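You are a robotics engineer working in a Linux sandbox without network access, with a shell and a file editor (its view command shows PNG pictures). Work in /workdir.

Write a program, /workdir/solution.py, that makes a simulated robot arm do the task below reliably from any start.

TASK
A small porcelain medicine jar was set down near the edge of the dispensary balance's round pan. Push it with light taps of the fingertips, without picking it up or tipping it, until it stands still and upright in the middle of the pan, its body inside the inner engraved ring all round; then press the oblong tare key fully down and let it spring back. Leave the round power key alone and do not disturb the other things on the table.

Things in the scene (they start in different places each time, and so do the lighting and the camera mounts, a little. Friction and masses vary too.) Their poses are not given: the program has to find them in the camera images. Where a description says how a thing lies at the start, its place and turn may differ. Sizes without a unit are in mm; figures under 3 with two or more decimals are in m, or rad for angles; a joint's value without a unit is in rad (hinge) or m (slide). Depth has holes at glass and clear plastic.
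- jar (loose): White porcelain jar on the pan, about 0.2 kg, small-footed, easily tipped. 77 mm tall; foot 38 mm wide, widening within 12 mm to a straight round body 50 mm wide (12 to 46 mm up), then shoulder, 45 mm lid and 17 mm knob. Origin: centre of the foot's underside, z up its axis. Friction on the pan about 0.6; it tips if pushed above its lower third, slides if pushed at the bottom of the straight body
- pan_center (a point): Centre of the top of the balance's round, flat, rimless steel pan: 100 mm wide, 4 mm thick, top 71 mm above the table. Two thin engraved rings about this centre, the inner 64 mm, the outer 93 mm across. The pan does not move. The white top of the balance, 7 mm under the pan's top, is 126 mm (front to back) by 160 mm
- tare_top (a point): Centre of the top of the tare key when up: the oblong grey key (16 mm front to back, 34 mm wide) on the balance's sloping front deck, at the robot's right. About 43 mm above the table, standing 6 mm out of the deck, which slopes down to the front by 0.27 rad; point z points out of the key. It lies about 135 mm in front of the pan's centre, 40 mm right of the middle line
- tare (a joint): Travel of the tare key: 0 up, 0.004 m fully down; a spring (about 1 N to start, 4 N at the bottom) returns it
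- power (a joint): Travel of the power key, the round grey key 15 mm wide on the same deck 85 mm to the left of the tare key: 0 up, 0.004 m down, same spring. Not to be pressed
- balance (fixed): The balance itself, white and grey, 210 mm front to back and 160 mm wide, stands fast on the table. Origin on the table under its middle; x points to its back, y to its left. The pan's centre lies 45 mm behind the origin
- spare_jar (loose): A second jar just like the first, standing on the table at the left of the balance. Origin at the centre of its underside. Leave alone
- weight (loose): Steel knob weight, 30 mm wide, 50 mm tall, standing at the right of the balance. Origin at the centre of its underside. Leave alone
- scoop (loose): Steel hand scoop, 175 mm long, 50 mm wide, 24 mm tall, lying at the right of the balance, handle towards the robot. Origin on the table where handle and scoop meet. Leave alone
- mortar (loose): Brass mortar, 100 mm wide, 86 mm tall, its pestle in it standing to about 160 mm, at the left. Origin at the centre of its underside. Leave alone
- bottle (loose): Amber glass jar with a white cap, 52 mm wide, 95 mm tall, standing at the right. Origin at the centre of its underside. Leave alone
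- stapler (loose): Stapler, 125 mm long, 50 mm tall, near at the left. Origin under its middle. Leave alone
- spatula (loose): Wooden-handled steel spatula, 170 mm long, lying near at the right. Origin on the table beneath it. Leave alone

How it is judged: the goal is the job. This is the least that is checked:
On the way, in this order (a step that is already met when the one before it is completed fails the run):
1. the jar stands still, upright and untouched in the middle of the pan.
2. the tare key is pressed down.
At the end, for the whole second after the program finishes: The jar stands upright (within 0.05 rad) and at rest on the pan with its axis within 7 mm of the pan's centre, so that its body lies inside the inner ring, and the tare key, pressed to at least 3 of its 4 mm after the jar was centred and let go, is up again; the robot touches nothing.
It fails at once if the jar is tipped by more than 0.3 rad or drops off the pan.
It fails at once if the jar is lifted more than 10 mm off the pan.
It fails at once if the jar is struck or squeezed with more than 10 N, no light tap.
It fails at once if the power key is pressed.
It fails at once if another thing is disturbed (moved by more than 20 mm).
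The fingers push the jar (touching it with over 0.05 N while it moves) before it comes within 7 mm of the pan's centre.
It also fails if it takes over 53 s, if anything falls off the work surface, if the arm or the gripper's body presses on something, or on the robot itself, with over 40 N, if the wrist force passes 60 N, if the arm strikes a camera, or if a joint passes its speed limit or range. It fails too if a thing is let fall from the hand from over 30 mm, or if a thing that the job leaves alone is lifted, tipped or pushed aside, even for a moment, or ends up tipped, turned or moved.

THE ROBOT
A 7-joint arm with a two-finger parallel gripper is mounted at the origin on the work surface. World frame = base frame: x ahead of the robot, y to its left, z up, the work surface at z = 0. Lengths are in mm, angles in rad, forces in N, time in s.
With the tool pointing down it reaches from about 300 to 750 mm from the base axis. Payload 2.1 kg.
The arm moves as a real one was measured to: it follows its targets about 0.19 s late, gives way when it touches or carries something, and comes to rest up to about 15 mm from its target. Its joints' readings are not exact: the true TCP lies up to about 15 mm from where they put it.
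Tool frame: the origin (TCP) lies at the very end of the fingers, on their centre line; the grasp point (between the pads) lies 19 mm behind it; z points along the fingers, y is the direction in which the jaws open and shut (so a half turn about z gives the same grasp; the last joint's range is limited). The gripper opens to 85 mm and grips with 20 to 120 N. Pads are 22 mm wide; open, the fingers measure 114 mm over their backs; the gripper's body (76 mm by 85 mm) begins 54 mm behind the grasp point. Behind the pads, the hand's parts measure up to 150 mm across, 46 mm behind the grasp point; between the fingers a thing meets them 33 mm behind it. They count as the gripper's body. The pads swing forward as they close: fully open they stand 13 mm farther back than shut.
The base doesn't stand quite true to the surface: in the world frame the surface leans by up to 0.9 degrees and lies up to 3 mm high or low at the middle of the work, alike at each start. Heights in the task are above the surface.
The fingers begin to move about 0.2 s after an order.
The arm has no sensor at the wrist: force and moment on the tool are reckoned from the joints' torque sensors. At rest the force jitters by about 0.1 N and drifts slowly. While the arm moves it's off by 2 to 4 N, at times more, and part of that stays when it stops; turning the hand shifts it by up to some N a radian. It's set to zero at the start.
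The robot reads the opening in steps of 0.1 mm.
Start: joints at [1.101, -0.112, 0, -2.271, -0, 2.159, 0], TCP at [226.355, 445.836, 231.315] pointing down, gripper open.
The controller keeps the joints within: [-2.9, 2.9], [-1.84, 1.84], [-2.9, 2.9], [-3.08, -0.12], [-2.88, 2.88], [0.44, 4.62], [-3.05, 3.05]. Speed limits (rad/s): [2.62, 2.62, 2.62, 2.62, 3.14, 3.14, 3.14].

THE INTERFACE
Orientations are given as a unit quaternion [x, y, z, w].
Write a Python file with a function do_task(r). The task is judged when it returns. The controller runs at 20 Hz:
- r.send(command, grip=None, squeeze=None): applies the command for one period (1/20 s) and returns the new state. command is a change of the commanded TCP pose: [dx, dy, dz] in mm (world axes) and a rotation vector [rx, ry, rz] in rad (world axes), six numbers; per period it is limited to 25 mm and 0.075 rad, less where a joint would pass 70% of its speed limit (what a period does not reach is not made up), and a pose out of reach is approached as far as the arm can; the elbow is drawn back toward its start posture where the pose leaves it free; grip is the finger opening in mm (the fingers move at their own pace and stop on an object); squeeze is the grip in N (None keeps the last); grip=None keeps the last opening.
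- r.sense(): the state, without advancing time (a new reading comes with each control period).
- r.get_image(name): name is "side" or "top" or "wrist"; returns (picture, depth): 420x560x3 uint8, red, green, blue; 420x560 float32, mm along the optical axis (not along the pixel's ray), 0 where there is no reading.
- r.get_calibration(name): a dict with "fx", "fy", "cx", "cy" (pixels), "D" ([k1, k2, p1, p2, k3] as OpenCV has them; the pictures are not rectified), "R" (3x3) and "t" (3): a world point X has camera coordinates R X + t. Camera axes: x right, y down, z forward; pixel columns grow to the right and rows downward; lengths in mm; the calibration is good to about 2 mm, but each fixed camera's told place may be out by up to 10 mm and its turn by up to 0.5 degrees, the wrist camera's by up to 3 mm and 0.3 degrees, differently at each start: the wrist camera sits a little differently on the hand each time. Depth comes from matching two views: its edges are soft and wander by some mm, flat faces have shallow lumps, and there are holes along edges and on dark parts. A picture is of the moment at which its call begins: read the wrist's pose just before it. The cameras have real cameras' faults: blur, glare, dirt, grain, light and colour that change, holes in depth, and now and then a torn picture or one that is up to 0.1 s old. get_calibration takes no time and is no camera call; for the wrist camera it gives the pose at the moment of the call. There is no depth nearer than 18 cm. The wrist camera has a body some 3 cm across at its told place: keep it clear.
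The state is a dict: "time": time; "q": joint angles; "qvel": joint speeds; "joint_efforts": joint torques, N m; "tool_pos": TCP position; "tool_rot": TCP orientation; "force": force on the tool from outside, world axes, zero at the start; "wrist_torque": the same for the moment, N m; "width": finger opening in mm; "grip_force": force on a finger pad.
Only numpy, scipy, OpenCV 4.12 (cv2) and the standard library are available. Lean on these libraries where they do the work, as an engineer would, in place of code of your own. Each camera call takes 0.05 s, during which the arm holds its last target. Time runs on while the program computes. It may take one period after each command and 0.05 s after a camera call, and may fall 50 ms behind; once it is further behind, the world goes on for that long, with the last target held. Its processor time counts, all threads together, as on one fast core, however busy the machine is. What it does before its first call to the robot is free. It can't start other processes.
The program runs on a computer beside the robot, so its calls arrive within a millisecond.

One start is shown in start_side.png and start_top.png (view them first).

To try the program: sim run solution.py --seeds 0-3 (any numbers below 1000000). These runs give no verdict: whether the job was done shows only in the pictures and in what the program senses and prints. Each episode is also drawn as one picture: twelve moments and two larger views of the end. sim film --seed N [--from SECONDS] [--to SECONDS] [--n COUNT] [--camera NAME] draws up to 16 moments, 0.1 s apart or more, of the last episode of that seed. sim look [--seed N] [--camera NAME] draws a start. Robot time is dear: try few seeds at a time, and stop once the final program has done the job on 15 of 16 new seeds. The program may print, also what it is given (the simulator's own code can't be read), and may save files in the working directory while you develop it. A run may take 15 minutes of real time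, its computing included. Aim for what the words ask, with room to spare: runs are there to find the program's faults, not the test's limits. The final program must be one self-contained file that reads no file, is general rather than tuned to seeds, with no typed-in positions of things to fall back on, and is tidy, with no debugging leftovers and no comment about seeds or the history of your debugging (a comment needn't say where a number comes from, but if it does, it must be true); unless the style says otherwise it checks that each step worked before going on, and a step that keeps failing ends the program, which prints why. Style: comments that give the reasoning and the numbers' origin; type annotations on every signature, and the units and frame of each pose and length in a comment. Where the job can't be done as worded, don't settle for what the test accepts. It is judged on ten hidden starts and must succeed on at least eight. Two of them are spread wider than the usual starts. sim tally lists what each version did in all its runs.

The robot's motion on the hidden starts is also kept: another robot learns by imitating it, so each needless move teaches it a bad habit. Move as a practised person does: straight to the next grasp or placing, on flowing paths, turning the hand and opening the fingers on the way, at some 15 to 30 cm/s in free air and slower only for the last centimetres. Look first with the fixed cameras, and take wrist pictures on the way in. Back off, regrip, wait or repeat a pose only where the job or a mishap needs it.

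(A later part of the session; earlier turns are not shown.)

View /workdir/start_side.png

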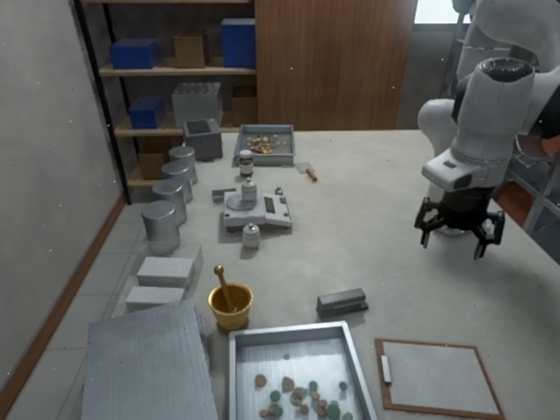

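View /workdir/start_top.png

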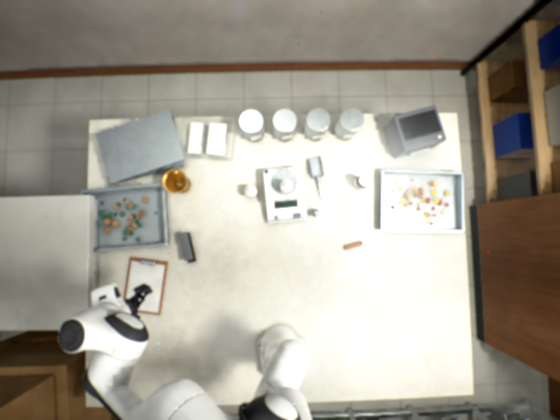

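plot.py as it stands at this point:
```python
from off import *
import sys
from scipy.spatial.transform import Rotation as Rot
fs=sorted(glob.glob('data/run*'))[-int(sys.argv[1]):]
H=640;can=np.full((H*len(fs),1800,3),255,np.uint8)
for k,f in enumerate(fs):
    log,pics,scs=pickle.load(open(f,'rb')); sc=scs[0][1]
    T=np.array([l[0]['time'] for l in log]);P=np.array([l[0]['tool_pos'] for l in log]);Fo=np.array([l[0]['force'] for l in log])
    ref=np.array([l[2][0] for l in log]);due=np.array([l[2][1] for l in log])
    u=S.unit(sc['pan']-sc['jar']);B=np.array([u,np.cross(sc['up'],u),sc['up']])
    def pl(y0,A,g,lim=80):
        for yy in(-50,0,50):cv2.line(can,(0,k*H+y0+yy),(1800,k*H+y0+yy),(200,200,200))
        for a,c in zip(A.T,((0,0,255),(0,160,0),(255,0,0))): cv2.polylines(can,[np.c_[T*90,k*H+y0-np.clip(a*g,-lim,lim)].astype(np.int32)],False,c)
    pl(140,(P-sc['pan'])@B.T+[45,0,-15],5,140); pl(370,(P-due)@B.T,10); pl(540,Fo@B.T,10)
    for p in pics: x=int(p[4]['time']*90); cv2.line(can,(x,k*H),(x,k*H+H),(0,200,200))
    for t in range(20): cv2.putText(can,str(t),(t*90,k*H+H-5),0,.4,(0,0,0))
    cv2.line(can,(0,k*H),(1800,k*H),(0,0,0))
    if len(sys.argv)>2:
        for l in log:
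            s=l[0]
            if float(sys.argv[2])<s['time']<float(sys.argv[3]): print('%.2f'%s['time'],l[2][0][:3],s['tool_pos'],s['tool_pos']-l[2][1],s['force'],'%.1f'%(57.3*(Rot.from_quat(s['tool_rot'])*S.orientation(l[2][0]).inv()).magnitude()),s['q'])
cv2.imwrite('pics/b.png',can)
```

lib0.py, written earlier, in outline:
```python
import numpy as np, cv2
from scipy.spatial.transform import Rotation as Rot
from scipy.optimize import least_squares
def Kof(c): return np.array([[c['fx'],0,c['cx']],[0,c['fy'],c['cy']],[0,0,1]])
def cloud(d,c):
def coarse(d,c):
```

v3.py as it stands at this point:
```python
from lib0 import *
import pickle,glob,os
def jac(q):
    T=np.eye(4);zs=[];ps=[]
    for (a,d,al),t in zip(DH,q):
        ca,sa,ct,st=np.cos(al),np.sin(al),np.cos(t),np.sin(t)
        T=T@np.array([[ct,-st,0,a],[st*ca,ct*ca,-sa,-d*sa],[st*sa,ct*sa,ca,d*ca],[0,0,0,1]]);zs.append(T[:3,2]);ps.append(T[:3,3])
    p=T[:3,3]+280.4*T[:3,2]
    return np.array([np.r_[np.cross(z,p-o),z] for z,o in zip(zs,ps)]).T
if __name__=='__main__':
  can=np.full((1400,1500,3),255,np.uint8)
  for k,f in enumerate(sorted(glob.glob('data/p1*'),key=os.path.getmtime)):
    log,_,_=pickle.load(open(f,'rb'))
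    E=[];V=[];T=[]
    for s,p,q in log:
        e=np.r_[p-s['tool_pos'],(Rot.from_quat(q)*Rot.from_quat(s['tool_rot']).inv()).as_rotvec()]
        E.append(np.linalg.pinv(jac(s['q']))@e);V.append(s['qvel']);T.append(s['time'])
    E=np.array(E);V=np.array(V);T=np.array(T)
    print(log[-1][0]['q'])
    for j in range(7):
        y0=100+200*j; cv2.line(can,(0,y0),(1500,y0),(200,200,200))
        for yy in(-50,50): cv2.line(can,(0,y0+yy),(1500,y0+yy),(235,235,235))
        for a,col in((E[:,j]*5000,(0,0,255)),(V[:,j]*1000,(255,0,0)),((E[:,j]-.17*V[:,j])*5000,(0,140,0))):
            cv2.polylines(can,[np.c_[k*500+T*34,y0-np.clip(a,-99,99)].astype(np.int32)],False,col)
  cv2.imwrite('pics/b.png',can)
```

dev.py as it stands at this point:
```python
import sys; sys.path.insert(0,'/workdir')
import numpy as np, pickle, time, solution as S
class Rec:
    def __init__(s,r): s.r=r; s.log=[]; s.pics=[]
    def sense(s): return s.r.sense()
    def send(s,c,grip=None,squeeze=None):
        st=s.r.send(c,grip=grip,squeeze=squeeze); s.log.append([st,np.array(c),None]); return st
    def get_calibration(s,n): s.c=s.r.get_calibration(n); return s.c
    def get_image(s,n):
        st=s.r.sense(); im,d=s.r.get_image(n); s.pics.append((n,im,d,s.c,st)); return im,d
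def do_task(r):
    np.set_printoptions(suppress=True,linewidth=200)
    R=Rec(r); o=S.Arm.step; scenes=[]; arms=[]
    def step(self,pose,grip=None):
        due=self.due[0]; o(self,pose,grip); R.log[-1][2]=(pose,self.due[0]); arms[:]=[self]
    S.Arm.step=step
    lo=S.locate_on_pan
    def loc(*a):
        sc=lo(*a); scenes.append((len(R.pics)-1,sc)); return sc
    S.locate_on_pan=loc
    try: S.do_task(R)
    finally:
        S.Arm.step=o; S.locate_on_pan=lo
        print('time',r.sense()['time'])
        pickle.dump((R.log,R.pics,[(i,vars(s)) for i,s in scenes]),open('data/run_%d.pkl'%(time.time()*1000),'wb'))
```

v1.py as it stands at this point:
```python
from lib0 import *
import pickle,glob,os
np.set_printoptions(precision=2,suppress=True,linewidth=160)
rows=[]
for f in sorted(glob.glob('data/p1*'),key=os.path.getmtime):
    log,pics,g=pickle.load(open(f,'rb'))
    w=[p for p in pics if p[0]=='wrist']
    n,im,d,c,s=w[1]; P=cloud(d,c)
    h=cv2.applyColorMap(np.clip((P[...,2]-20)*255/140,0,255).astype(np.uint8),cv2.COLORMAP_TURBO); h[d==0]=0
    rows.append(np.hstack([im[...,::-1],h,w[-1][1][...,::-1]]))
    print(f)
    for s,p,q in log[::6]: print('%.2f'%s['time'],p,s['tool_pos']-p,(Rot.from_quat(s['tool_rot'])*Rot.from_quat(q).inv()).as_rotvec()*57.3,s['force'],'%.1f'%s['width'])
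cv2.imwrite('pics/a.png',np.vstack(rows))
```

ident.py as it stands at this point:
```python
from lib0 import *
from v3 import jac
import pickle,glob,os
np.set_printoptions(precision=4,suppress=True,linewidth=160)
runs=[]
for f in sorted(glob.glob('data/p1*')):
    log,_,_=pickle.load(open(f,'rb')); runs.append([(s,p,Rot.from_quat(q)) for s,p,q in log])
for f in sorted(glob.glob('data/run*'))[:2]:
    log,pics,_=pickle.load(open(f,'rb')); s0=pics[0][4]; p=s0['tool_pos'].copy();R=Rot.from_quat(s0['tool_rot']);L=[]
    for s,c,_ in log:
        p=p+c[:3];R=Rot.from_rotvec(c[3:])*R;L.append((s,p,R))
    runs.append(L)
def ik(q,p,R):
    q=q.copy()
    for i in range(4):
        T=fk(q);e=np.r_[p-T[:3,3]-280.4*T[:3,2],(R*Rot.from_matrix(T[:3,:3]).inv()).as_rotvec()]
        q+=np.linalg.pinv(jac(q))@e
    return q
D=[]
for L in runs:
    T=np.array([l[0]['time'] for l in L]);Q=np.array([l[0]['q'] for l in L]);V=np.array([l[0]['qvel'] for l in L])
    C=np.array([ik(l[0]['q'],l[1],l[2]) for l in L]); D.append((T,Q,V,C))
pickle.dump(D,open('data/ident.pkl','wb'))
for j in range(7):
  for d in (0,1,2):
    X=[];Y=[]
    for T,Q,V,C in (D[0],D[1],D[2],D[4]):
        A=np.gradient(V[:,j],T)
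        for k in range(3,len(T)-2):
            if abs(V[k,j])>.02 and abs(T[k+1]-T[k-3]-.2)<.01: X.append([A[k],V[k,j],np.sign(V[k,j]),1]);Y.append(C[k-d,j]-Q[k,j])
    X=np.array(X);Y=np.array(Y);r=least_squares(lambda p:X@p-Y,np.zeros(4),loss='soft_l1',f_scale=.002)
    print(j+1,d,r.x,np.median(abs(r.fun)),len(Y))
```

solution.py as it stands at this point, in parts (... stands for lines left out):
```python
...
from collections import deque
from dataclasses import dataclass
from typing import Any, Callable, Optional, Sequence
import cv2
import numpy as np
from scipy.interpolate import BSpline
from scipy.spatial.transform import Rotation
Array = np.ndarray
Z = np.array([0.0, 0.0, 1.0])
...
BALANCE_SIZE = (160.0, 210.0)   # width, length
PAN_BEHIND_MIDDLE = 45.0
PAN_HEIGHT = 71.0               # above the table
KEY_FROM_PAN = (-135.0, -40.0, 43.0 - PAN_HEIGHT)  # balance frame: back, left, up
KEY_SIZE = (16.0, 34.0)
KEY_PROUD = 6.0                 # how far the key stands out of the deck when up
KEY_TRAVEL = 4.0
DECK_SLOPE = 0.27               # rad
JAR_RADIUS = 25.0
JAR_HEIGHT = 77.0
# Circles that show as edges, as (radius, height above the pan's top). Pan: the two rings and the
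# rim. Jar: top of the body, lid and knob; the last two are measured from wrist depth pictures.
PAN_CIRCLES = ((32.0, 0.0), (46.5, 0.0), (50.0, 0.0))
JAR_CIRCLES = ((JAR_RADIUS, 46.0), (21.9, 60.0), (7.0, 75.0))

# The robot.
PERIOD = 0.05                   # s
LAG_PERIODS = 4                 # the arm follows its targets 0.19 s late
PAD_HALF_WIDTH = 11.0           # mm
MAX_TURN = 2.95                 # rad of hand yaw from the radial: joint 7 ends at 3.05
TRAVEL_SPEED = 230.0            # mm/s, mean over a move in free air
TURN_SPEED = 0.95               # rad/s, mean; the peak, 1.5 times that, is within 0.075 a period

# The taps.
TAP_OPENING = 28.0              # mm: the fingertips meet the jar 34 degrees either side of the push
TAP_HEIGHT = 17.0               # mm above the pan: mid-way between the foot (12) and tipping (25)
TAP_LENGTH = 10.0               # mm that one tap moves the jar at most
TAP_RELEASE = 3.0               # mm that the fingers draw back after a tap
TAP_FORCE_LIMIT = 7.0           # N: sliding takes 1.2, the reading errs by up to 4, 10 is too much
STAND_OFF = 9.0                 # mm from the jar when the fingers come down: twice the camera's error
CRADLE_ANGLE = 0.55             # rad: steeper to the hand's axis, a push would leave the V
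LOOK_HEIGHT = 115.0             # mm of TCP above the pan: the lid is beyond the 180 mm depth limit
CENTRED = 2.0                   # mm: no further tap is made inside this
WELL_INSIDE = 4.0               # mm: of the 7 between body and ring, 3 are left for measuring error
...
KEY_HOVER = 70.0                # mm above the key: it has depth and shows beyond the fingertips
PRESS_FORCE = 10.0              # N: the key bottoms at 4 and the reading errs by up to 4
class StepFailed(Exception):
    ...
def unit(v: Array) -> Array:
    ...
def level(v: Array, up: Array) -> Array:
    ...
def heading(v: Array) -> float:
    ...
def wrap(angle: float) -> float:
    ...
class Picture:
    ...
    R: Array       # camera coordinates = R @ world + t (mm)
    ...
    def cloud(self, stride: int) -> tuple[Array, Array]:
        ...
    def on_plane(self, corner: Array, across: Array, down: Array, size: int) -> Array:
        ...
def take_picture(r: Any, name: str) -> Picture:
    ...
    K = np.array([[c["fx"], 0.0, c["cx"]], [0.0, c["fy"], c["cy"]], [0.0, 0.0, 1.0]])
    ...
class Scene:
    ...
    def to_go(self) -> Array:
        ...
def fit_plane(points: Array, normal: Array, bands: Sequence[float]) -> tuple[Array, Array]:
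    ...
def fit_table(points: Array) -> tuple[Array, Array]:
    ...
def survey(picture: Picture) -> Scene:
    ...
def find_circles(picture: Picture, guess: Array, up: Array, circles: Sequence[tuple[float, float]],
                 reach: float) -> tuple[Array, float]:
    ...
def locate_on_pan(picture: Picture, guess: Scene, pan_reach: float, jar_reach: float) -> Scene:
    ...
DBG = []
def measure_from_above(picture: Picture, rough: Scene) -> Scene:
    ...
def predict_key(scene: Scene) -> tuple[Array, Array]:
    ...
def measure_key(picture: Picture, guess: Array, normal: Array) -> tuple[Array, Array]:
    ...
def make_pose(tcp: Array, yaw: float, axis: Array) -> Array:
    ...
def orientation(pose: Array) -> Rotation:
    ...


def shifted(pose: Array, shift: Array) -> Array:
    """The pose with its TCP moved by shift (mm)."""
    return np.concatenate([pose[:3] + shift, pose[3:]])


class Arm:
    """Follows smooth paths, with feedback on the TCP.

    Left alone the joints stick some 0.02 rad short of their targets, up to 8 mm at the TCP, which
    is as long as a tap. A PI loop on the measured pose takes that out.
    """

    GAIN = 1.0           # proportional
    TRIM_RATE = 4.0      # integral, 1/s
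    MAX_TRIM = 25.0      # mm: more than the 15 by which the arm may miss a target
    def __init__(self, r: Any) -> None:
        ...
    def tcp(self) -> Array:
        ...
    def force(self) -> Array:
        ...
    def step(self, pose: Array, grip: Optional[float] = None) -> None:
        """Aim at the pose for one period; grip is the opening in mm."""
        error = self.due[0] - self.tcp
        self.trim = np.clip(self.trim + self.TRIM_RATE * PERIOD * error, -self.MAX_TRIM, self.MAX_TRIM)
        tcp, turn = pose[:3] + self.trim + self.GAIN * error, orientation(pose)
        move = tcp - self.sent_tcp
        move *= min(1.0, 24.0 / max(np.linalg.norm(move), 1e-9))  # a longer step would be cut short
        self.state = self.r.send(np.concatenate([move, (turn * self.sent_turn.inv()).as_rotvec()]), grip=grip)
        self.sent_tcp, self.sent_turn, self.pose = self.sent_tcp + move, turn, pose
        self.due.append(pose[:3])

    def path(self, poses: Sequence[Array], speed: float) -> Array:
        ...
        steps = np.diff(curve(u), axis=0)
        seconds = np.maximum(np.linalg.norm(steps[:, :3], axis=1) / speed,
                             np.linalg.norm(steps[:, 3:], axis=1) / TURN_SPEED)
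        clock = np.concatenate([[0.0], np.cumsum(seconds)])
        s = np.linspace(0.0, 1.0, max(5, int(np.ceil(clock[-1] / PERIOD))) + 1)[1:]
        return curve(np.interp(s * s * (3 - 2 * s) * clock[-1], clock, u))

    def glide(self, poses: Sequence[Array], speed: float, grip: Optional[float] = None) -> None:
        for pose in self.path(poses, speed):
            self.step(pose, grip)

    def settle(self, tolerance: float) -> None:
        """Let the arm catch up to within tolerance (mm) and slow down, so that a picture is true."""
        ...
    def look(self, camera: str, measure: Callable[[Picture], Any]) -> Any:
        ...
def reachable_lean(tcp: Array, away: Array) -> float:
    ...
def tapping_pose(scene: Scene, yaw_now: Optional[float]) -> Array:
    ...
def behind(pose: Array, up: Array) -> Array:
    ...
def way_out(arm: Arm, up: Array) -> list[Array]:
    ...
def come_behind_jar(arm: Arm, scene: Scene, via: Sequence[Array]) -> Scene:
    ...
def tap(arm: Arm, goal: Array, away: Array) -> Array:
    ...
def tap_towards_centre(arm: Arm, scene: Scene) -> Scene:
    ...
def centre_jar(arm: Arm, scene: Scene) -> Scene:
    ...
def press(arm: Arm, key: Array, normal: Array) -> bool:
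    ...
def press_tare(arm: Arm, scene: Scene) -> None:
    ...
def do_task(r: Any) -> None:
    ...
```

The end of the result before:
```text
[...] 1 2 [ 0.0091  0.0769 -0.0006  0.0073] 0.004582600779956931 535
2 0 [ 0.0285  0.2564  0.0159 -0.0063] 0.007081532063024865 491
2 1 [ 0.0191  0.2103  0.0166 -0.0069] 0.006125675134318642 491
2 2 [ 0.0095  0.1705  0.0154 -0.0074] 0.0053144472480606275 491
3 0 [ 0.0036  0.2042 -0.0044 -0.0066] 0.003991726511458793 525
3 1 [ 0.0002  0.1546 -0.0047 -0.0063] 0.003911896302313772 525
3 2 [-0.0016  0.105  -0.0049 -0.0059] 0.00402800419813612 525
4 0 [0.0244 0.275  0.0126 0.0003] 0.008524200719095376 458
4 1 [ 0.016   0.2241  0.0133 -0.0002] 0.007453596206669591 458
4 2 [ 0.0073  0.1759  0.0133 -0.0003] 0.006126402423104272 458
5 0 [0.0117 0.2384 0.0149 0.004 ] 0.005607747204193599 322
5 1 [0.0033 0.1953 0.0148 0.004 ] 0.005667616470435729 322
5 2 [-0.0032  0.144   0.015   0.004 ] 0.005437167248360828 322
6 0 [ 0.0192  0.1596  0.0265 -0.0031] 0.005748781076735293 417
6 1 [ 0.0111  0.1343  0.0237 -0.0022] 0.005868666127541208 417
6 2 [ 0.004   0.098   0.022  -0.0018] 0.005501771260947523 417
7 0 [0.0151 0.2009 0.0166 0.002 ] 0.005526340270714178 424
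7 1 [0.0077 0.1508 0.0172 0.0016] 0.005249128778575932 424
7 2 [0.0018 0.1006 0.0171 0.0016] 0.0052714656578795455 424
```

```bash
cd /workdir; cat > t1.py <<'E'
import pickle,numpy as np,glob
np.set_printoptions(precision=3,suppress=True,linewidth=200)
T,Q,V,C=pickle.load(open('data/ident.pkl','rb'))[3]
log=pickle.load(open(sorted(glob.glob('data/run*'))[0],'rb'))[0]
for k in range(len(T)):
    if 11.9<T[k]<13.3: print('%.2f'%T[k],log[k][2][0][:3].round(),log[k][0]['tool_pos'].round(),log[k][1][:3].round(),(C[k]-Q[k])[[1,3,5]],V[k][[1,3,5]])
E
python3 t1.py
```

```text
11.95 [641. 147.  90.] [640. 148.  90.] [ 1. -0.  0.] [-0.02  -0.022  0.012] [-0.001 -0.001  0.002]
12.00 [642. 147.  91.] [640. 147.  90.] [1. 1. 1.] [-0.018 -0.016  0.008] [ 0.     0.001 -0.001]
12.05 [644. 145.  93.] [640. 147.  90.] [ 2. -0.  2.] [-0.015 -0.007  0.002] [ 0.001 -0.001 -0.001]
12.10 [646. 144.  95.] [640. 147.  90.] [ 2. -1.  3.] [-0.013  0.004 -0.007] [ 0.001  0.001 -0.   ]
12.15 [648. 143.  99.] [641. 146.  90.] [ 2. -1.  4.] [-0.011  0.018 -0.02 ] [-0.005 -0.001 -0.002]
12.20 [649. 141. 104.] [641. 146.  91.] [ 3. -2.  6.] [-0.008  0.037 -0.037] [-0.002  0.029 -0.005]
12.25 [651. 140. 110.] [642. 146.  92.] [ 3. -2.  7.] [-0.007  0.057 -0.059] [ 0.001  0.074 -0.001]
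12.30 [652. 139. 116.] [644. 145.  94.] [ 3. -2.  9.] [-0.009  0.072 -0.08 ] [ 0.003  0.147 -0.077]
12.35 [653. 139. 123.] [646. 144.  97.] [ 2. -2. 10.] [-0.015  0.078 -0.096] [-0.     0.236 -0.208]
12.40 [654. 138. 131.] [649. 143. 102.] [ 1. -1. 11.] [-0.023  0.079 -0.105] [-0.014  0.305 -0.312]
12.45 [655. 138. 140.] [652. 141. 109.] [ 0. -1. 10.] [-0.032  0.073 -0.108] [-0.044  0.339 -0.383]
12.50 [654. 137. 149.] [654. 139. 118.] [-2. -0. 10.] [-0.049  0.048 -0.096] [-0.084  0.348 -0.427]
12.55 [650. 135. 157.] [656. 137. 127.] [-5. -0.  8.] [-0.082 -0.01  -0.06 ] [-0.133  0.315 -0.425]
12.60 [644. 133. 164.] [658. 135. 138.] [-8. -1.  6.] [-0.125 -0.092 -0.006] [-0.21   0.193 -0.318]
12.65 [636. 130. 170.] [659. 134. 148.] [-10.  -1.   4.] [-0.17  -0.18   0.054] [-0.321 -0.014 -0.129]
12.70 [627. 127. 173.] [660. 133. 158.] [-12.  -2.   3.] [-0.216 -0.271  0.113] [-0.416 -0.198 -0.016]
12.75 [617. 123. 176.] [659. 133. 167.] [-16.  -4.   1.] [-0.265 -0.365  0.173] [-0.559 -0.5    0.172]
12.80 [607. 120. 178.] [656. 132. 174.] [-18.  -5.  -1.] [-0.307 -0.444  0.223] [-0.708 -0.84   0.463]
12.85 [597. 117. 179.] [652. 131. 180.] [-19.  -6.  -2.] [-0.342 -0.51   0.26 ] [-0.821 -1.058  0.736]
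12.90 [586. 113. 180.] [649. 130. 187.] [-21.  -7.  -3.] [-0.374 -0.57   0.285] [-0.908 -1.111  0.938]
12.95 [576. 110. 181.] [649. 129. 197.] [-22.  -6.  -6.] [-0.399 -0.631  0.307] [-0.991 -1.119  1.021]
13.00 [566. 106. 181.] [649. 127. 209.] [-21.  -7. -10.] [-0.409 -0.687  0.333] [-1.07  -1.118  1.052]
13.05 [555. 103. 180.] [648. 126. 223.] [-18.  -7. -14.] [-0.395 -0.732  0.366] [-1.127 -1.124  1.079]
13.10 [545. 100. 179.] [648. 124. 239.] [-16.  -6. -17.] [-0.362 -0.766  0.405] [-1.151 -1.152  1.15 ]
13.15 [535.  96. 178.] [647. 122. 254.] [-14.  -5. -19.] [-0.312 -0.789  0.444] [-1.123 -1.204  1.281]
13.20 [526.  93. 175.] [646. 119. 266.] [-15.  -6. -18.] [-0.261 -0.805  0.476] [-1.034 -1.28   1.458]
13.25 [517.  90. 172.] [645. 115. 274.] [-16.  -6. -17.] [-0.21  -0.813  0.499] [-0.879 -1.374  1.615]
```

```bash
cd /workdir; python3 - <<'E'
s=open('solution.py').read()
a=s.index('class Arm:'); b=s.index('    def glide(')
new='''def twist(start: Array, end: Array) -> Array:
    """The shift (mm) and rotation vector (rad) from one pose to another."""
    return np.concatenate([end[:3] - start[:3], (orientation(end) * orientation(start).inv()).as_rotvec()])


def jacobian(q: Array) -> Array:
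    """The TCP's shift (mm) and turn (rad) per radian of each joint."""
    frame = np.eye(4)
    axes, origins = [], []
    for (a, d, alpha), angle in zip(LINKS, q):
        ca, sa, c, s = np.cos(alpha), np.sin(alpha), np.cos(angle), np.sin(angle)
        frame = frame @ np.array([[c, -s, 0, a], [s * ca, c * ca, -sa, -d * sa],
                                  [s * sa, c * sa, ca, d * ca], [0, 0, 0, 1]])
        axes.append(frame[:3, 2])
        origins.append(frame[:3, 3])
    tcp = origins[-1] + WRIST_TO_TCP * axes[-1]
    return np.hstack([np.cross(axes, tcp - np.array(origins)), axes]).T


class Arm:
    """Follows smooth paths closely enough for taps of a few millimetres.

    Left alone, friction holds each joint some 0.02 rad short of its target: up to 8 mm at the TCP,
    as long as a tap. So each joint's target is put ahead by that much, the way it is to turn, and
    a gentle PI loop takes out the rest. The figures are fitted to this arm's logged motion.
    """

    FRICTION = np.array([0.0, 0.014, 0.0, 0.012, 0.013, 0.020, 0.015])  # rad by which a joint trails
    DELAY = 2            # periods before the arm answers ...
    SMOOTHING = 0.3      # ... and the share of the remaining way that it then covers in each
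    GAIN = 0.25          # proportional; at 1 the arm rings
    TRIM_RATE = 2.0      # integral, 1/s
    MAX_TRIM = 15.0      # mm by which the arm may miss a target

    def __init__(self, r: Any) -> None:
        self.r = r
        self.state = r.sense()
        self.sent_tcp = self.tcp
        self.sent_turn = Rotation.from_quat(self.state["tool_rot"])
        x_axis, _, z_axis = self.sent_turn.as_matrix().T
        self.pose = make_pose(self.tcp, heading(x_axis), -z_axis)  # where the hand is meant to be
        self.pending = deque([self.tcp] * self.DELAY, maxlen=self.DELAY)  # TCP targets under way, mm
        self.expected = self.tcp   # where an arm with the lag but no friction would have its TCP, mm
        self.trim = np.zeros(3)    # mm added to the target
        self.leading = np.zeros(7)  # -1 to 1: the way each joint was last sent

    @property
    def tcp(self) -> Array:
        return np.array(self.state["tool_pos"], float)

    @property
    def force(self) -> Array:
        return np.array(self.state["force"], float)

    def step(self, pose: Array, grip: Optional[float] = None) -> None:
        """Aim at the pose for one period; grip is the opening in mm."""
        J = jacobian(self.state["q"])
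        # The lead swings over within 0.002 rad of a joint's reversal, about 1 mm at the TCP.
        self.leading = np.clip(self.leading + np.linalg.pinv(J) @ twist(self.pose, pose) / 0.001, -1.0, 1.0)
        lead = J @ (self.FRICTION * self.leading)
        error = self.expected - self.tcp
        # At speed the error is mostly lag, which passes by itself: it is kept out of the trim.
        calm = 1.0 / (1.0 + (np.linalg.norm(pose[:3] - self.expected) / 10.0) ** 2)
        self.trim = np.clip(self.trim + calm * self.TRIM_RATE * PERIOD * error, -self.MAX_TRIM, self.MAX_TRIM)
        move = pose[:3] + lead[:3] + self.trim + self.GAIN * error - self.sent_tcp
        turn = (Rotation.from_rotvec(lead[3:]) * orientation(pose) * self.sent_turn.inv()).as_rotvec()
        # The controller drops what exceeds 25 mm or 0.075 rad, so the excess is sent later.
        move *= 24.5 / max(np.linalg.norm(move), 24.5)
        turn *= 0.074 / max(np.linalg.norm(turn), 0.074)
        self.state = self.r.send(np.concatenate([move, turn]), grip=grip)
        self.sent_tcp, self.sent_turn = self.sent_tcp + move, Rotation.from_rotvec(turn) * self.sent_turn
        self.pose = pose
        self.pending.append(pose[:3])
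        self.expected = self.expected + self.SMOOTHING * (self.pending[0] - self.expected)

    def path(self, poses: Sequence[Array], speed: float) -> Array:
        """One pose per period, from rest to rest at a mean speed (mm/s), ending at the last pose.

        The poses before the last are corners, which the path rounds off.
        """
        corners = np.array([self.pose, *poses])
        degree = min(2, len(poses))
        knots = np.pad(np.linspace(0.0, 1.0, len(corners) - degree + 1), degree, mode="edge")
        curve = BSpline(knots, corners, degree)
        u = np.linspace(0.0, 1.0, 41)
        samples = curve(u)
        q = np.array(self.state["q"], float)
        clock, length = [0.0], 0.0
        for start, end in zip(samples, samples[1:]):
            motion = twist(start, end)
            dq = np.linalg.pinv(jacobian(q)) @ motion
            q += dq
            length += np.linalg.norm(motion[:3])
            clock.append(clock[-1] + max(np.linalg.norm(motion[:3]) / speed, np.linalg.norm(motion[3:]) / TURN_SPEED,
                                         np.abs(dq[:6]).max() / JOINT_SPEED))
        # A cubic ease-in and -out accelerates at up to 6 length / duration squared.
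        duration = max(clock[-1], np.sqrt(6.0 * length / ACCELERATION), PERIOD)
        s = np.linspace(0.0, 1.0, int(np.ceil(duration / PERIOD)) + 1)[1:]
        return curve(np.interp(s * s * (3 - 2 * s) * clock[-1], clock, u))

'''
s=s[:a]+new+s[b:]
s=s.replace('''LAG_PERIODS = 4                 # the arm follows its targets 0.19 s late
''','''# The Franka arm's links as (a mm, d mm, alpha rad), Craig's convention, and the hand's length (mm):
# together they reproduce the TCP readings.
LINKS = ((0.0, 333.0, 0.0), (0.0, 0.0, -np.pi / 2), (0.0, 316.0, np.pi / 2), (82.5, 0.0, np.pi / 2),
         (-82.5, 384.0, -np.pi / 2), (0.0, 0.0, np.pi / 2), (88.0, 0.0, np.pi / 2))
WRIST_TO_TCP = 280.4
''')
s=s.replace('''
# The taps.''','''JOINT_SPEED = 0.6               # rad/s, mean: shoulder and elbow were seen to fall behind above 1.1
ACCELERATION = 450.0            # mm/s^2

# The taps.''')
open('solution.py','w').write(s)
d=open('dev.py').read().replace("due=self.due[0]; ","").replace("self.due[0]","self.expected")
open('dev.py','w').write(d)
E
sim run dev.py --seeds 1-2; python3 plot.py 2
```

View /workdir/pics/b.png

```text
seed 1: ran (29.85 s)
  peaks (forces smoothed over 0.04 s; joint_speed as a share of its limit): {'wrist_N': 14.25, 'joint_speed': 0.39}
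  printed:
    tap 9.05 [-6.7  5.  -0.2] [-9.5 14.5 -0.4] [615.2 164.7  75.6] [ 23.1 -19.4   9. ] [0.52 0.44]
    tap 11.8 [-4.7  7.3 -0.2] [ 0.9 11.5 -0.2] [614.9 164.3  75.6] [ 24.  -15.3   9.7] [0.45 0.46]
    tap 14.5 [-1.3  3.3 -0.1] [ 6.1  9.3 -0.1] [614.6 164.6  75.6] [ 23.7 -15.2  11.3] [0.44 0.44]
    tap 19.9 [ 3.   4.9 -0. ] [4.  5.7 0. ] [611.1 168.1  78. ] [-16.2 -25.   11.9] [0.44 0.57]
    tap 22.25 [4.  5.7 0. ] [ 3.  -0.5  0. ] [611.3 168.4  78. ] [-12.5 -25.5  14.8] [0.45 0.56]
    press 26.35 4.2 [ 0.2  0.2 -0.2  0.6  1.5  1.4  1.3  1.1  1.3  1.2  1.   0.5  1.   0.6  0.5  1.5  2.4  2.6  3.1  3.4  3.8  3.9  4.  11.3 10.9 10.6 11.  11.7]
    Done: the jar stands 3.0 mm from the centre and the balance is tared.
    time 28.55
seed 2: ran (38.45 s)
  peaks (forces smoothed over 0.04 s; joint_speed as a share of its limit): {'wrist_N': 11.24, 'joint_speed': 0.43}
  printed:
    tap 9.0 [7.3 1.1 0.1] [13.3  4.8  0.1] [ 635.4 -103.1   78.7] [-27.9  -6.5  18.3] [0.47 0.48]
    tap 11.6 [6.6 2.4 0.1] [ 4.3  6.5 -0. ] [ 635.7 -102.7   78.7] [-27.2  -5.7  18.5] [0.42 0.47]
    tap 14.15 [4.7 4.1 0. ] [-3.7  5.1 -0.1] [ 635.7 -102.7   78.7] [-27.2  -5.1  18.3] [0.38 0.46]
    tap 21.65 [-3.5  4.7 -0.1] [ 0.4  3.1 -0.1] [ 639.8 -106.6   74.4] [ 14.3 -24.4  13.8] [0.45 0.4 ]
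    tap 24.1 [-0.1  2.8 -0.1] [4.5 0.5 0. ] [ 639.8 -106.6   74.4] [ 13.3 -24.3  10.7] [0.41 0.4 ]
    tap 31.25 [4.6 1.  0.1] [-0.1  3.2 -0. ] [ 635.6 -101.5   78.4] [-27.3  -1.2  18.5] [0.42 0.51]
    press 35.1 3.4 [-0.4 -0.8 -0.9 -0.8 -1.  -0.9 -1.1 -0.9 -1.1 -1.  -1.  -1.  -0.6 -0.7 -0.3  0.5  0.9  1.8  1.7  2.2  3.1  3.3 10.6]
    Done: the jar stands 3.2 mm from the centre and the balance is tared.
    time 37.15
seed 1 drawn, picture: /workdir/pics/film_25_1.png
seed 2 drawn, picture: /workdir/pics/film_25_2.png
2 run
```

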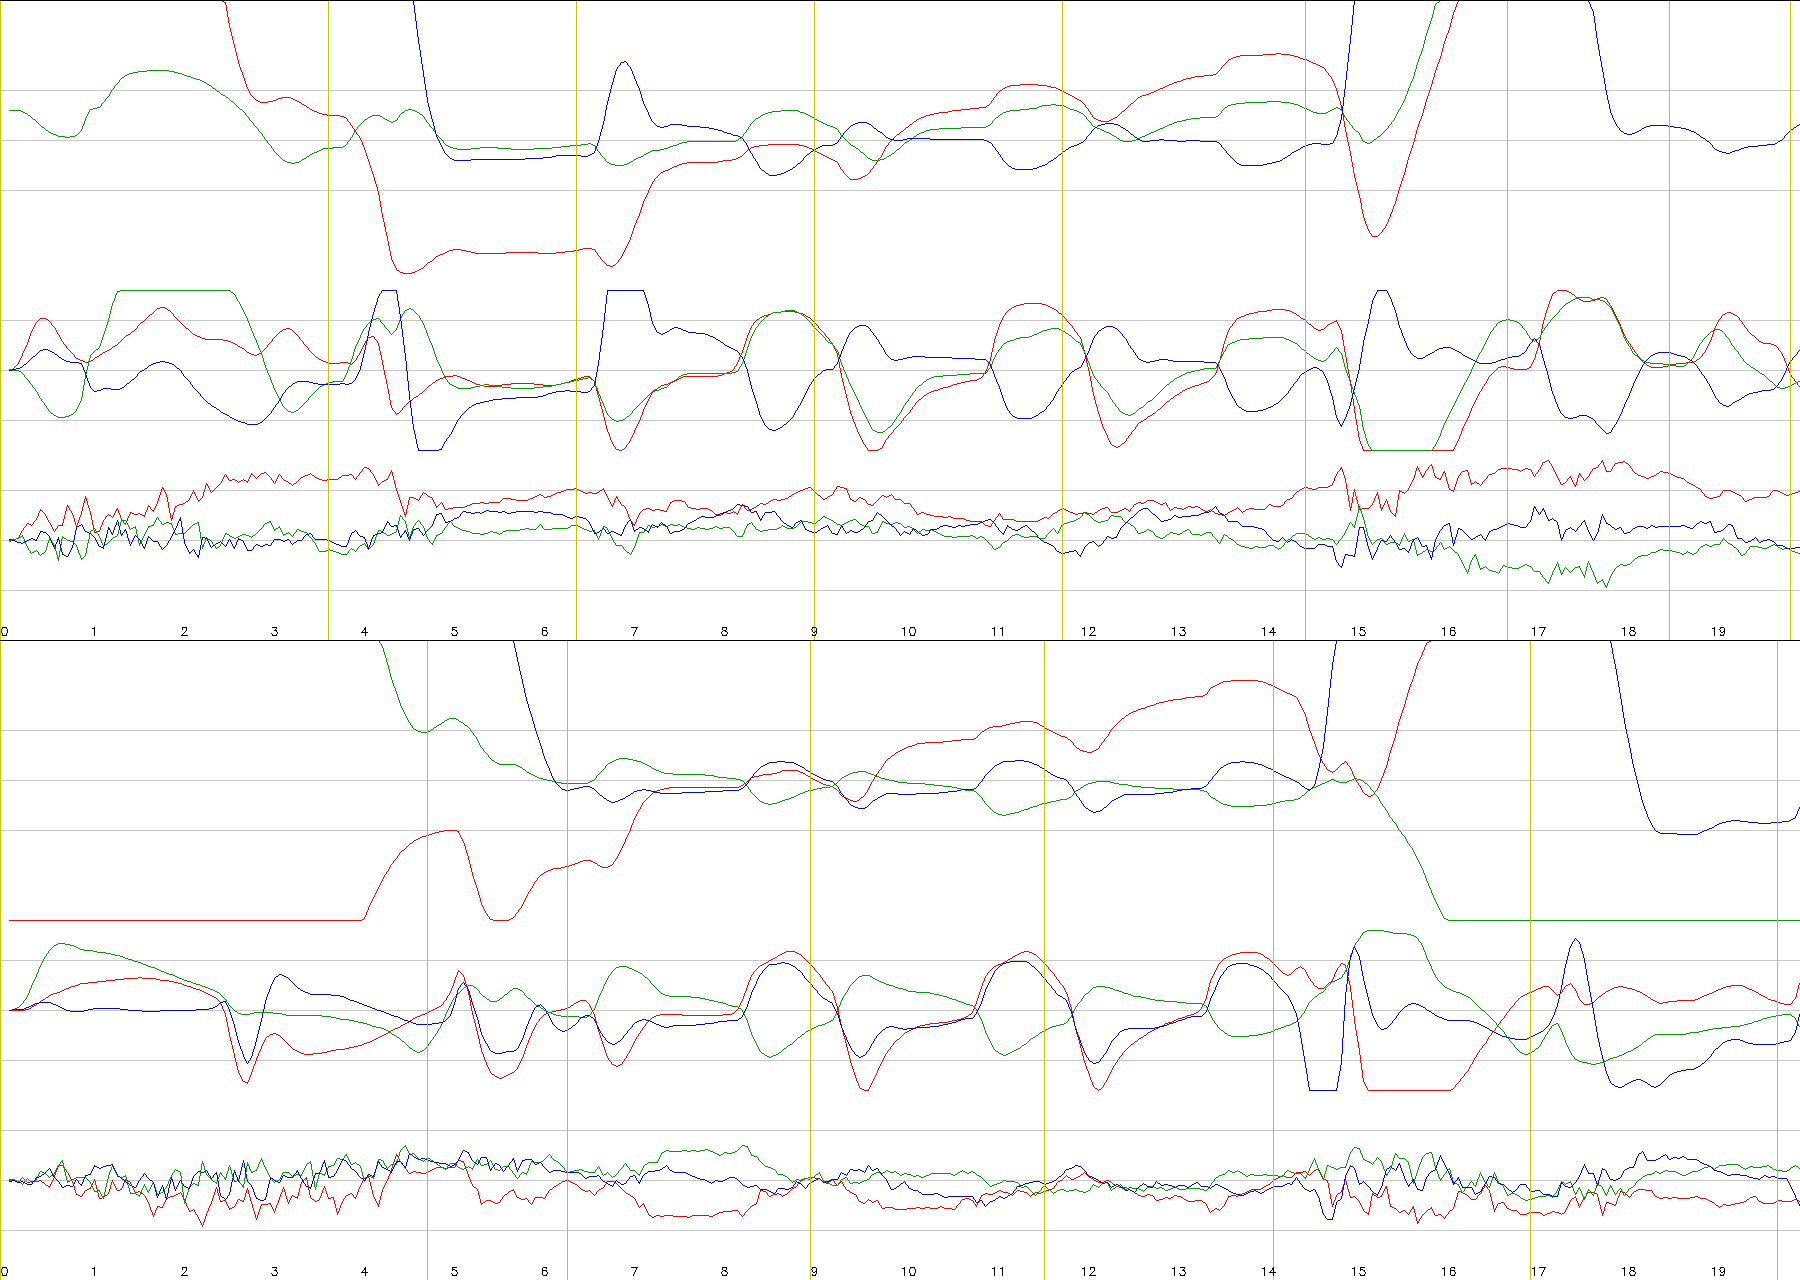

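```bash
cd /workdir; sed -i "s/glob.glob('data\/run\*'))\[:2\]/glob.glob('data\/run*'))[:4]/; /^for j in range(7)/,\$d" ident.py; python3 ident.py; cat > id2.py <<'E'
from lib0 import *
from v3 import jac
import pickle
np.set_printoptions(precision=3,suppress=True,linewidth=160)
D=pickle.load(open('data/ident.pkl','rb'))
Kq=np.diag([40,30,50,25,35,25,10.]);Kqd=np.diag([4,6,5,5,3,2,1.]);Kx=np.diag([750,750,750,15,15,15.]);Kxd=np.diag([37,37,37,2,2,2.])
def Jm(q,L):
    J=jac(q).copy(); z=fk(q)[:3,2]; J[:3]+=np.cross(J[3:].T,z*(L-280.4)).T; J[:3]/=1000; return J
for L in (107,200,280):
 for kx in (0,400,750,1500):
  out=[]
  K=np.diag([kx]*3+[15]*3)
  rows={j:[] for j in range(7)}
  for T,Q,V,C in [D[i] for i in (0,1,2,4,5,6)]:
    A=np.gradient(V,T,axis=0)
    for k in range(3,len(T)-2):
        if abs(V[k]).max()>.25: continue
        J=Jm(Q[k],L); tau=(Kq+J.T@K@J)@(C[k-1]-Q[k])-(Kqd+J.T@Kxd@J)@V[k]
        for j in range(7):
            if abs(V[k,j])>.008: rows[j].append((tau[j],np.sign(V[k,j]),V[k,j],A[k,j]))
  for j in (1,3,5):
    R=np.array(rows[j]);X=np.c_[R[:,1:],np.ones(len(R))];p=np.linalg.lstsq(X,R[:,0],rcond=None)[0]; out.append('%s %.2f'%(p,np.std(X@p-R[:,0])/p[0]))
  print(L,kx,*out)
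  if L==107 and kx==750:
    can=np.full((600,1750,3),255,np.uint8)
    for j in range(7):
        cv2.line(can,(j*250+125,0),(j*250+125,600),(0,0,255))
        for t,s,v,a in rows[j]: cv2.circle(can,(int(j*250+125+v*480),int(300-t*100)),1,(0,0,0))
    for y in range(0,600,100): cv2.line(can,(0,y),(1750,y),(255,0,0))
    cv2.imwrite('pics/a.png',can)
E
python3 id2.py
```

View /workdir/pics/a.png

```text
107 0 [  0.867 -13.13    0.195  -0.38 ] 1.08 [ 0.354 -3.773  0.387  0.124] 2.15 [0.703 2.72  0.217 0.07 ] 0.33
107 400 [ 1.244  3.053  1.76  -0.964] 0.71 [1.069 2.501 1.098 0.418] 0.49 [0.603 0.751 0.037 0.157] 0.38
107 750 [ 1.575 17.213  3.129 -1.476] 1.18 [1.695 7.991 1.721 0.675] 0.69 [ 0.515 -0.971 -0.121  0.234] 0.74
107 1500 [ 2.283 47.557  6.063 -2.572] 1.85 [ 3.037 19.756  3.055  1.227] 0.92 [ 0.328 -4.663 -0.458  0.398] 2.41
200 0 [  0.87  -12.817   0.172  -0.383] 1.11 [ 0.356 -4.693  0.39   0.12 ] 2.19 [0.715 2.65  0.224 0.066] 0.38
200 400 [ 1.115  2.364  1.776 -0.999] 0.83 [1.186 2.816 1.24  0.553] 0.53 [ 0.541  1.674 -0.007  0.206] 0.70
200 750 [ 1.329 15.647  3.179 -1.538] 1.51 [1.912 9.386 1.985 0.932] 0.64 [ 0.388  0.82  -0.209  0.328] 1.84
200 1500 [ 1.788 44.111  6.187 -2.694] 2.56 [ 3.468 23.465  3.58   1.744] 0.81 [ 0.062 -1.01  -0.642  0.591] 24.45
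280 0 [  0.867 -12.554   0.148  -0.385] 1.16 [ 0.355 -5.517  0.392  0.117] 2.28 [0.719 2.606 0.23  0.063] 0.45
280 400 [ 1.043  1.309  1.8   -1.066] 0.97 [1.269 2.892 1.372 0.707] 0.65 [ 0.556  2.409 -0.048  0.27 ] 0.98
280 750 [ 1.198 13.439  3.245 -1.661] 1.84 [ 2.068 10.251  2.23   1.223] 0.72 [ 0.413  2.237 -0.292  0.452] 2.60
280 1500 [ 1.529 39.431  6.341 -2.938] 3.27 [ 3.781 26.018  4.068  2.329] 0.85 [ 0.107  1.867 -0.814  0.841] 21.18
```

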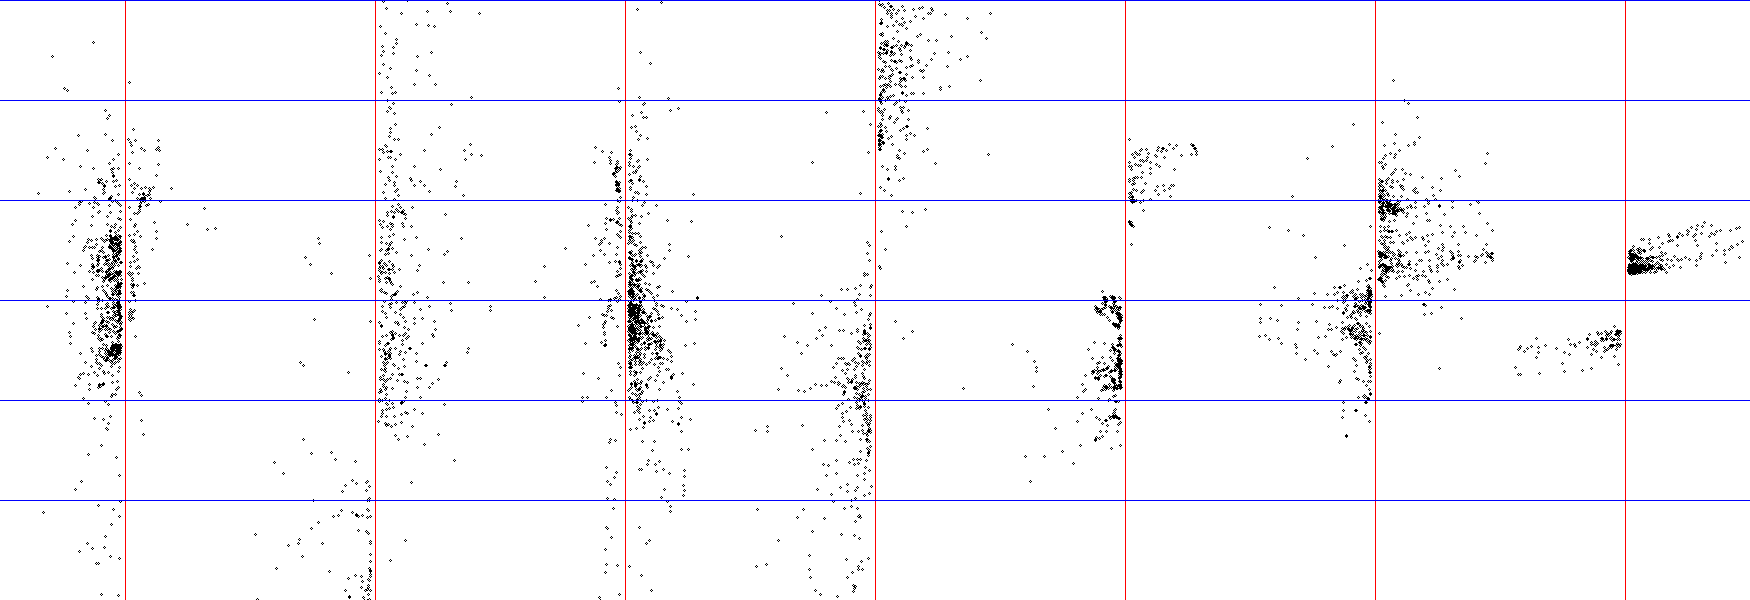

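```bash
cd /workdir; which gcc cc g++; python3 -c "import numba"; cat > id3.py <<'E'
exec(open('id2.py').read().split('for L in')[0])
# approximate Franka mass matrix from point masses
def frames(q):
    T=np.eye(4);F=[]
    for (a,d,al),t in zip(DH,q):
        ca,sa,ct,st=np.cos(al),np.sin(al),np.cos(t),np.sin(t)
        T=T@np.array([[ct,-st,0,a],[st*ca,ct*ca,-sa,-d*sa],[st*sa,ct*sa,ca,d*ca],[0,0,0,1]]);F.append(T)
    return F
MS=[(0,4.97,(4,2,-48),.02),(1,.65,(-3,-29,3),.015),(2,3.23,(28,39,-67),.025),(3,3.59,(-53,104,27),.025),(4,1.23,(-12,41,-38),.025),(5,1.67,(60,-14,-11),.004),(6,.74,(10,-4,62),.008),(6,1.1,(0,0,165),.003)]
def mass(q):
    F=frames(q);Zs=np.array([f[:3,2] for f in F]);O=np.array([f[:3,3] for f in F]);M=np.eye(7)*.1
    for i,m,c,I in MS:
        p=F[i][:3,:3]@c+O[i];Jv=np.cross(Zs,p-O)/1000;Jv[i+1:]=0;Jw=Zs.copy();Jw[i+1:]=0
        M+=m*Jv@Jv.T+I*Jw@Jw.T
    return M
if __name__=='__main__':
  S=[]
  for T,Q,V,C in [D[i] for i in (0,1,2,4,5,6)]:
    A=np.gradient(V,T,axis=0)
    for k in range(4,len(T)-2):
        if abs(V[k]).max()>.5 or T[k+1]-T[k-3]>.21: continue
        S.append((Jm(Q[k],107),mass(Q[k])@A[k],V[k],[C[k-d]-Q[k] for d in range(4)],Q[k]))
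  J=np.array([s[0] for s in S]);MA=np.array([s[1] for s in S]);V=np.array([s[2] for s in S]);E=np.array([s[3] for s in S])
  def tau(p):
    kx,kr,dx,w1,w2,ms,ds=p[:7]
    e=E[:,0]*(1-w1-w2)+w1*E[:,1]+w2*E[:,2]
    K=np.einsum('nij,i,nik->njk',J,np.array([kx]*3+[kr]*3),J)+Kq;B=np.einsum('nij,i,nik->njk',J,np.array([dx]*3+[2]*3),J)+Kqd*ds
    return np.einsum('njk,nk->nj',K,e)-np.einsum('njk,nk->nj',B,V)-ms*MA
  def res(p):
    r=tau(p)-p[7:14]*np.sign(V)-p[14:21]
    return r[:,[1,3,5]][abs(V[:,[1,3,5]])>.008]
  r=least_squares(res,np.r_[400,15,37,.5,.3,1,1,np.ones(7)*.7,np.zeros(7)],loss='soft_l1',f_scale=.1,x_scale=np.r_[100,5,10,np.ones(18)])
  print(r.x,np.median(abs(r.fun)))
  t=tau(r.x);can=np.full((600,1750,3),255,np.uint8)
  for j in range(7):
    cv2.line(can,(j*250+125,0),(j*250+125,600),(0,0,255))
    for a,v in zip(t[:,j],V[:,j]): cv2.circle(can,(int(j*250+125+v*480),int(300-a*100)),0,(0,0,0))
  for y in range(0,600,100): cv2.line(can,(0,y),(1750,y),(255,0,0))
  cv2.imwrite('pics/a.png',can)
E
python3 id3.py
```

View /workdir/pics/a.png

```text
[158.876   6.745   6.001   0.339   0.717   0.431   1.065 221.892   0.81  114.939   0.683  13.479   0.565   0.7    -0.     -0.545   0.      0.143  -0.
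   0.07    0.   ] 0.11547444798420281
which: no gcc in (/usr/local/sbin:/usr/local/bin:/usr/sbin:/usr/bin:/sbin:/bin)
which: no cc in (/usr/local/sbin:/usr/local/bin:/usr/sbin:/usr/bin:/sbin:/bin)
which: no g++ in (/usr/local/sbin:/usr/local/bin:/usr/sbin:/usr/bin:/sbin:/bin)
Traceback (most recent call last):
  File "<string>", line 1, in <module>
    import numba
ModuleNotFoundError: No module named 'numba'
```

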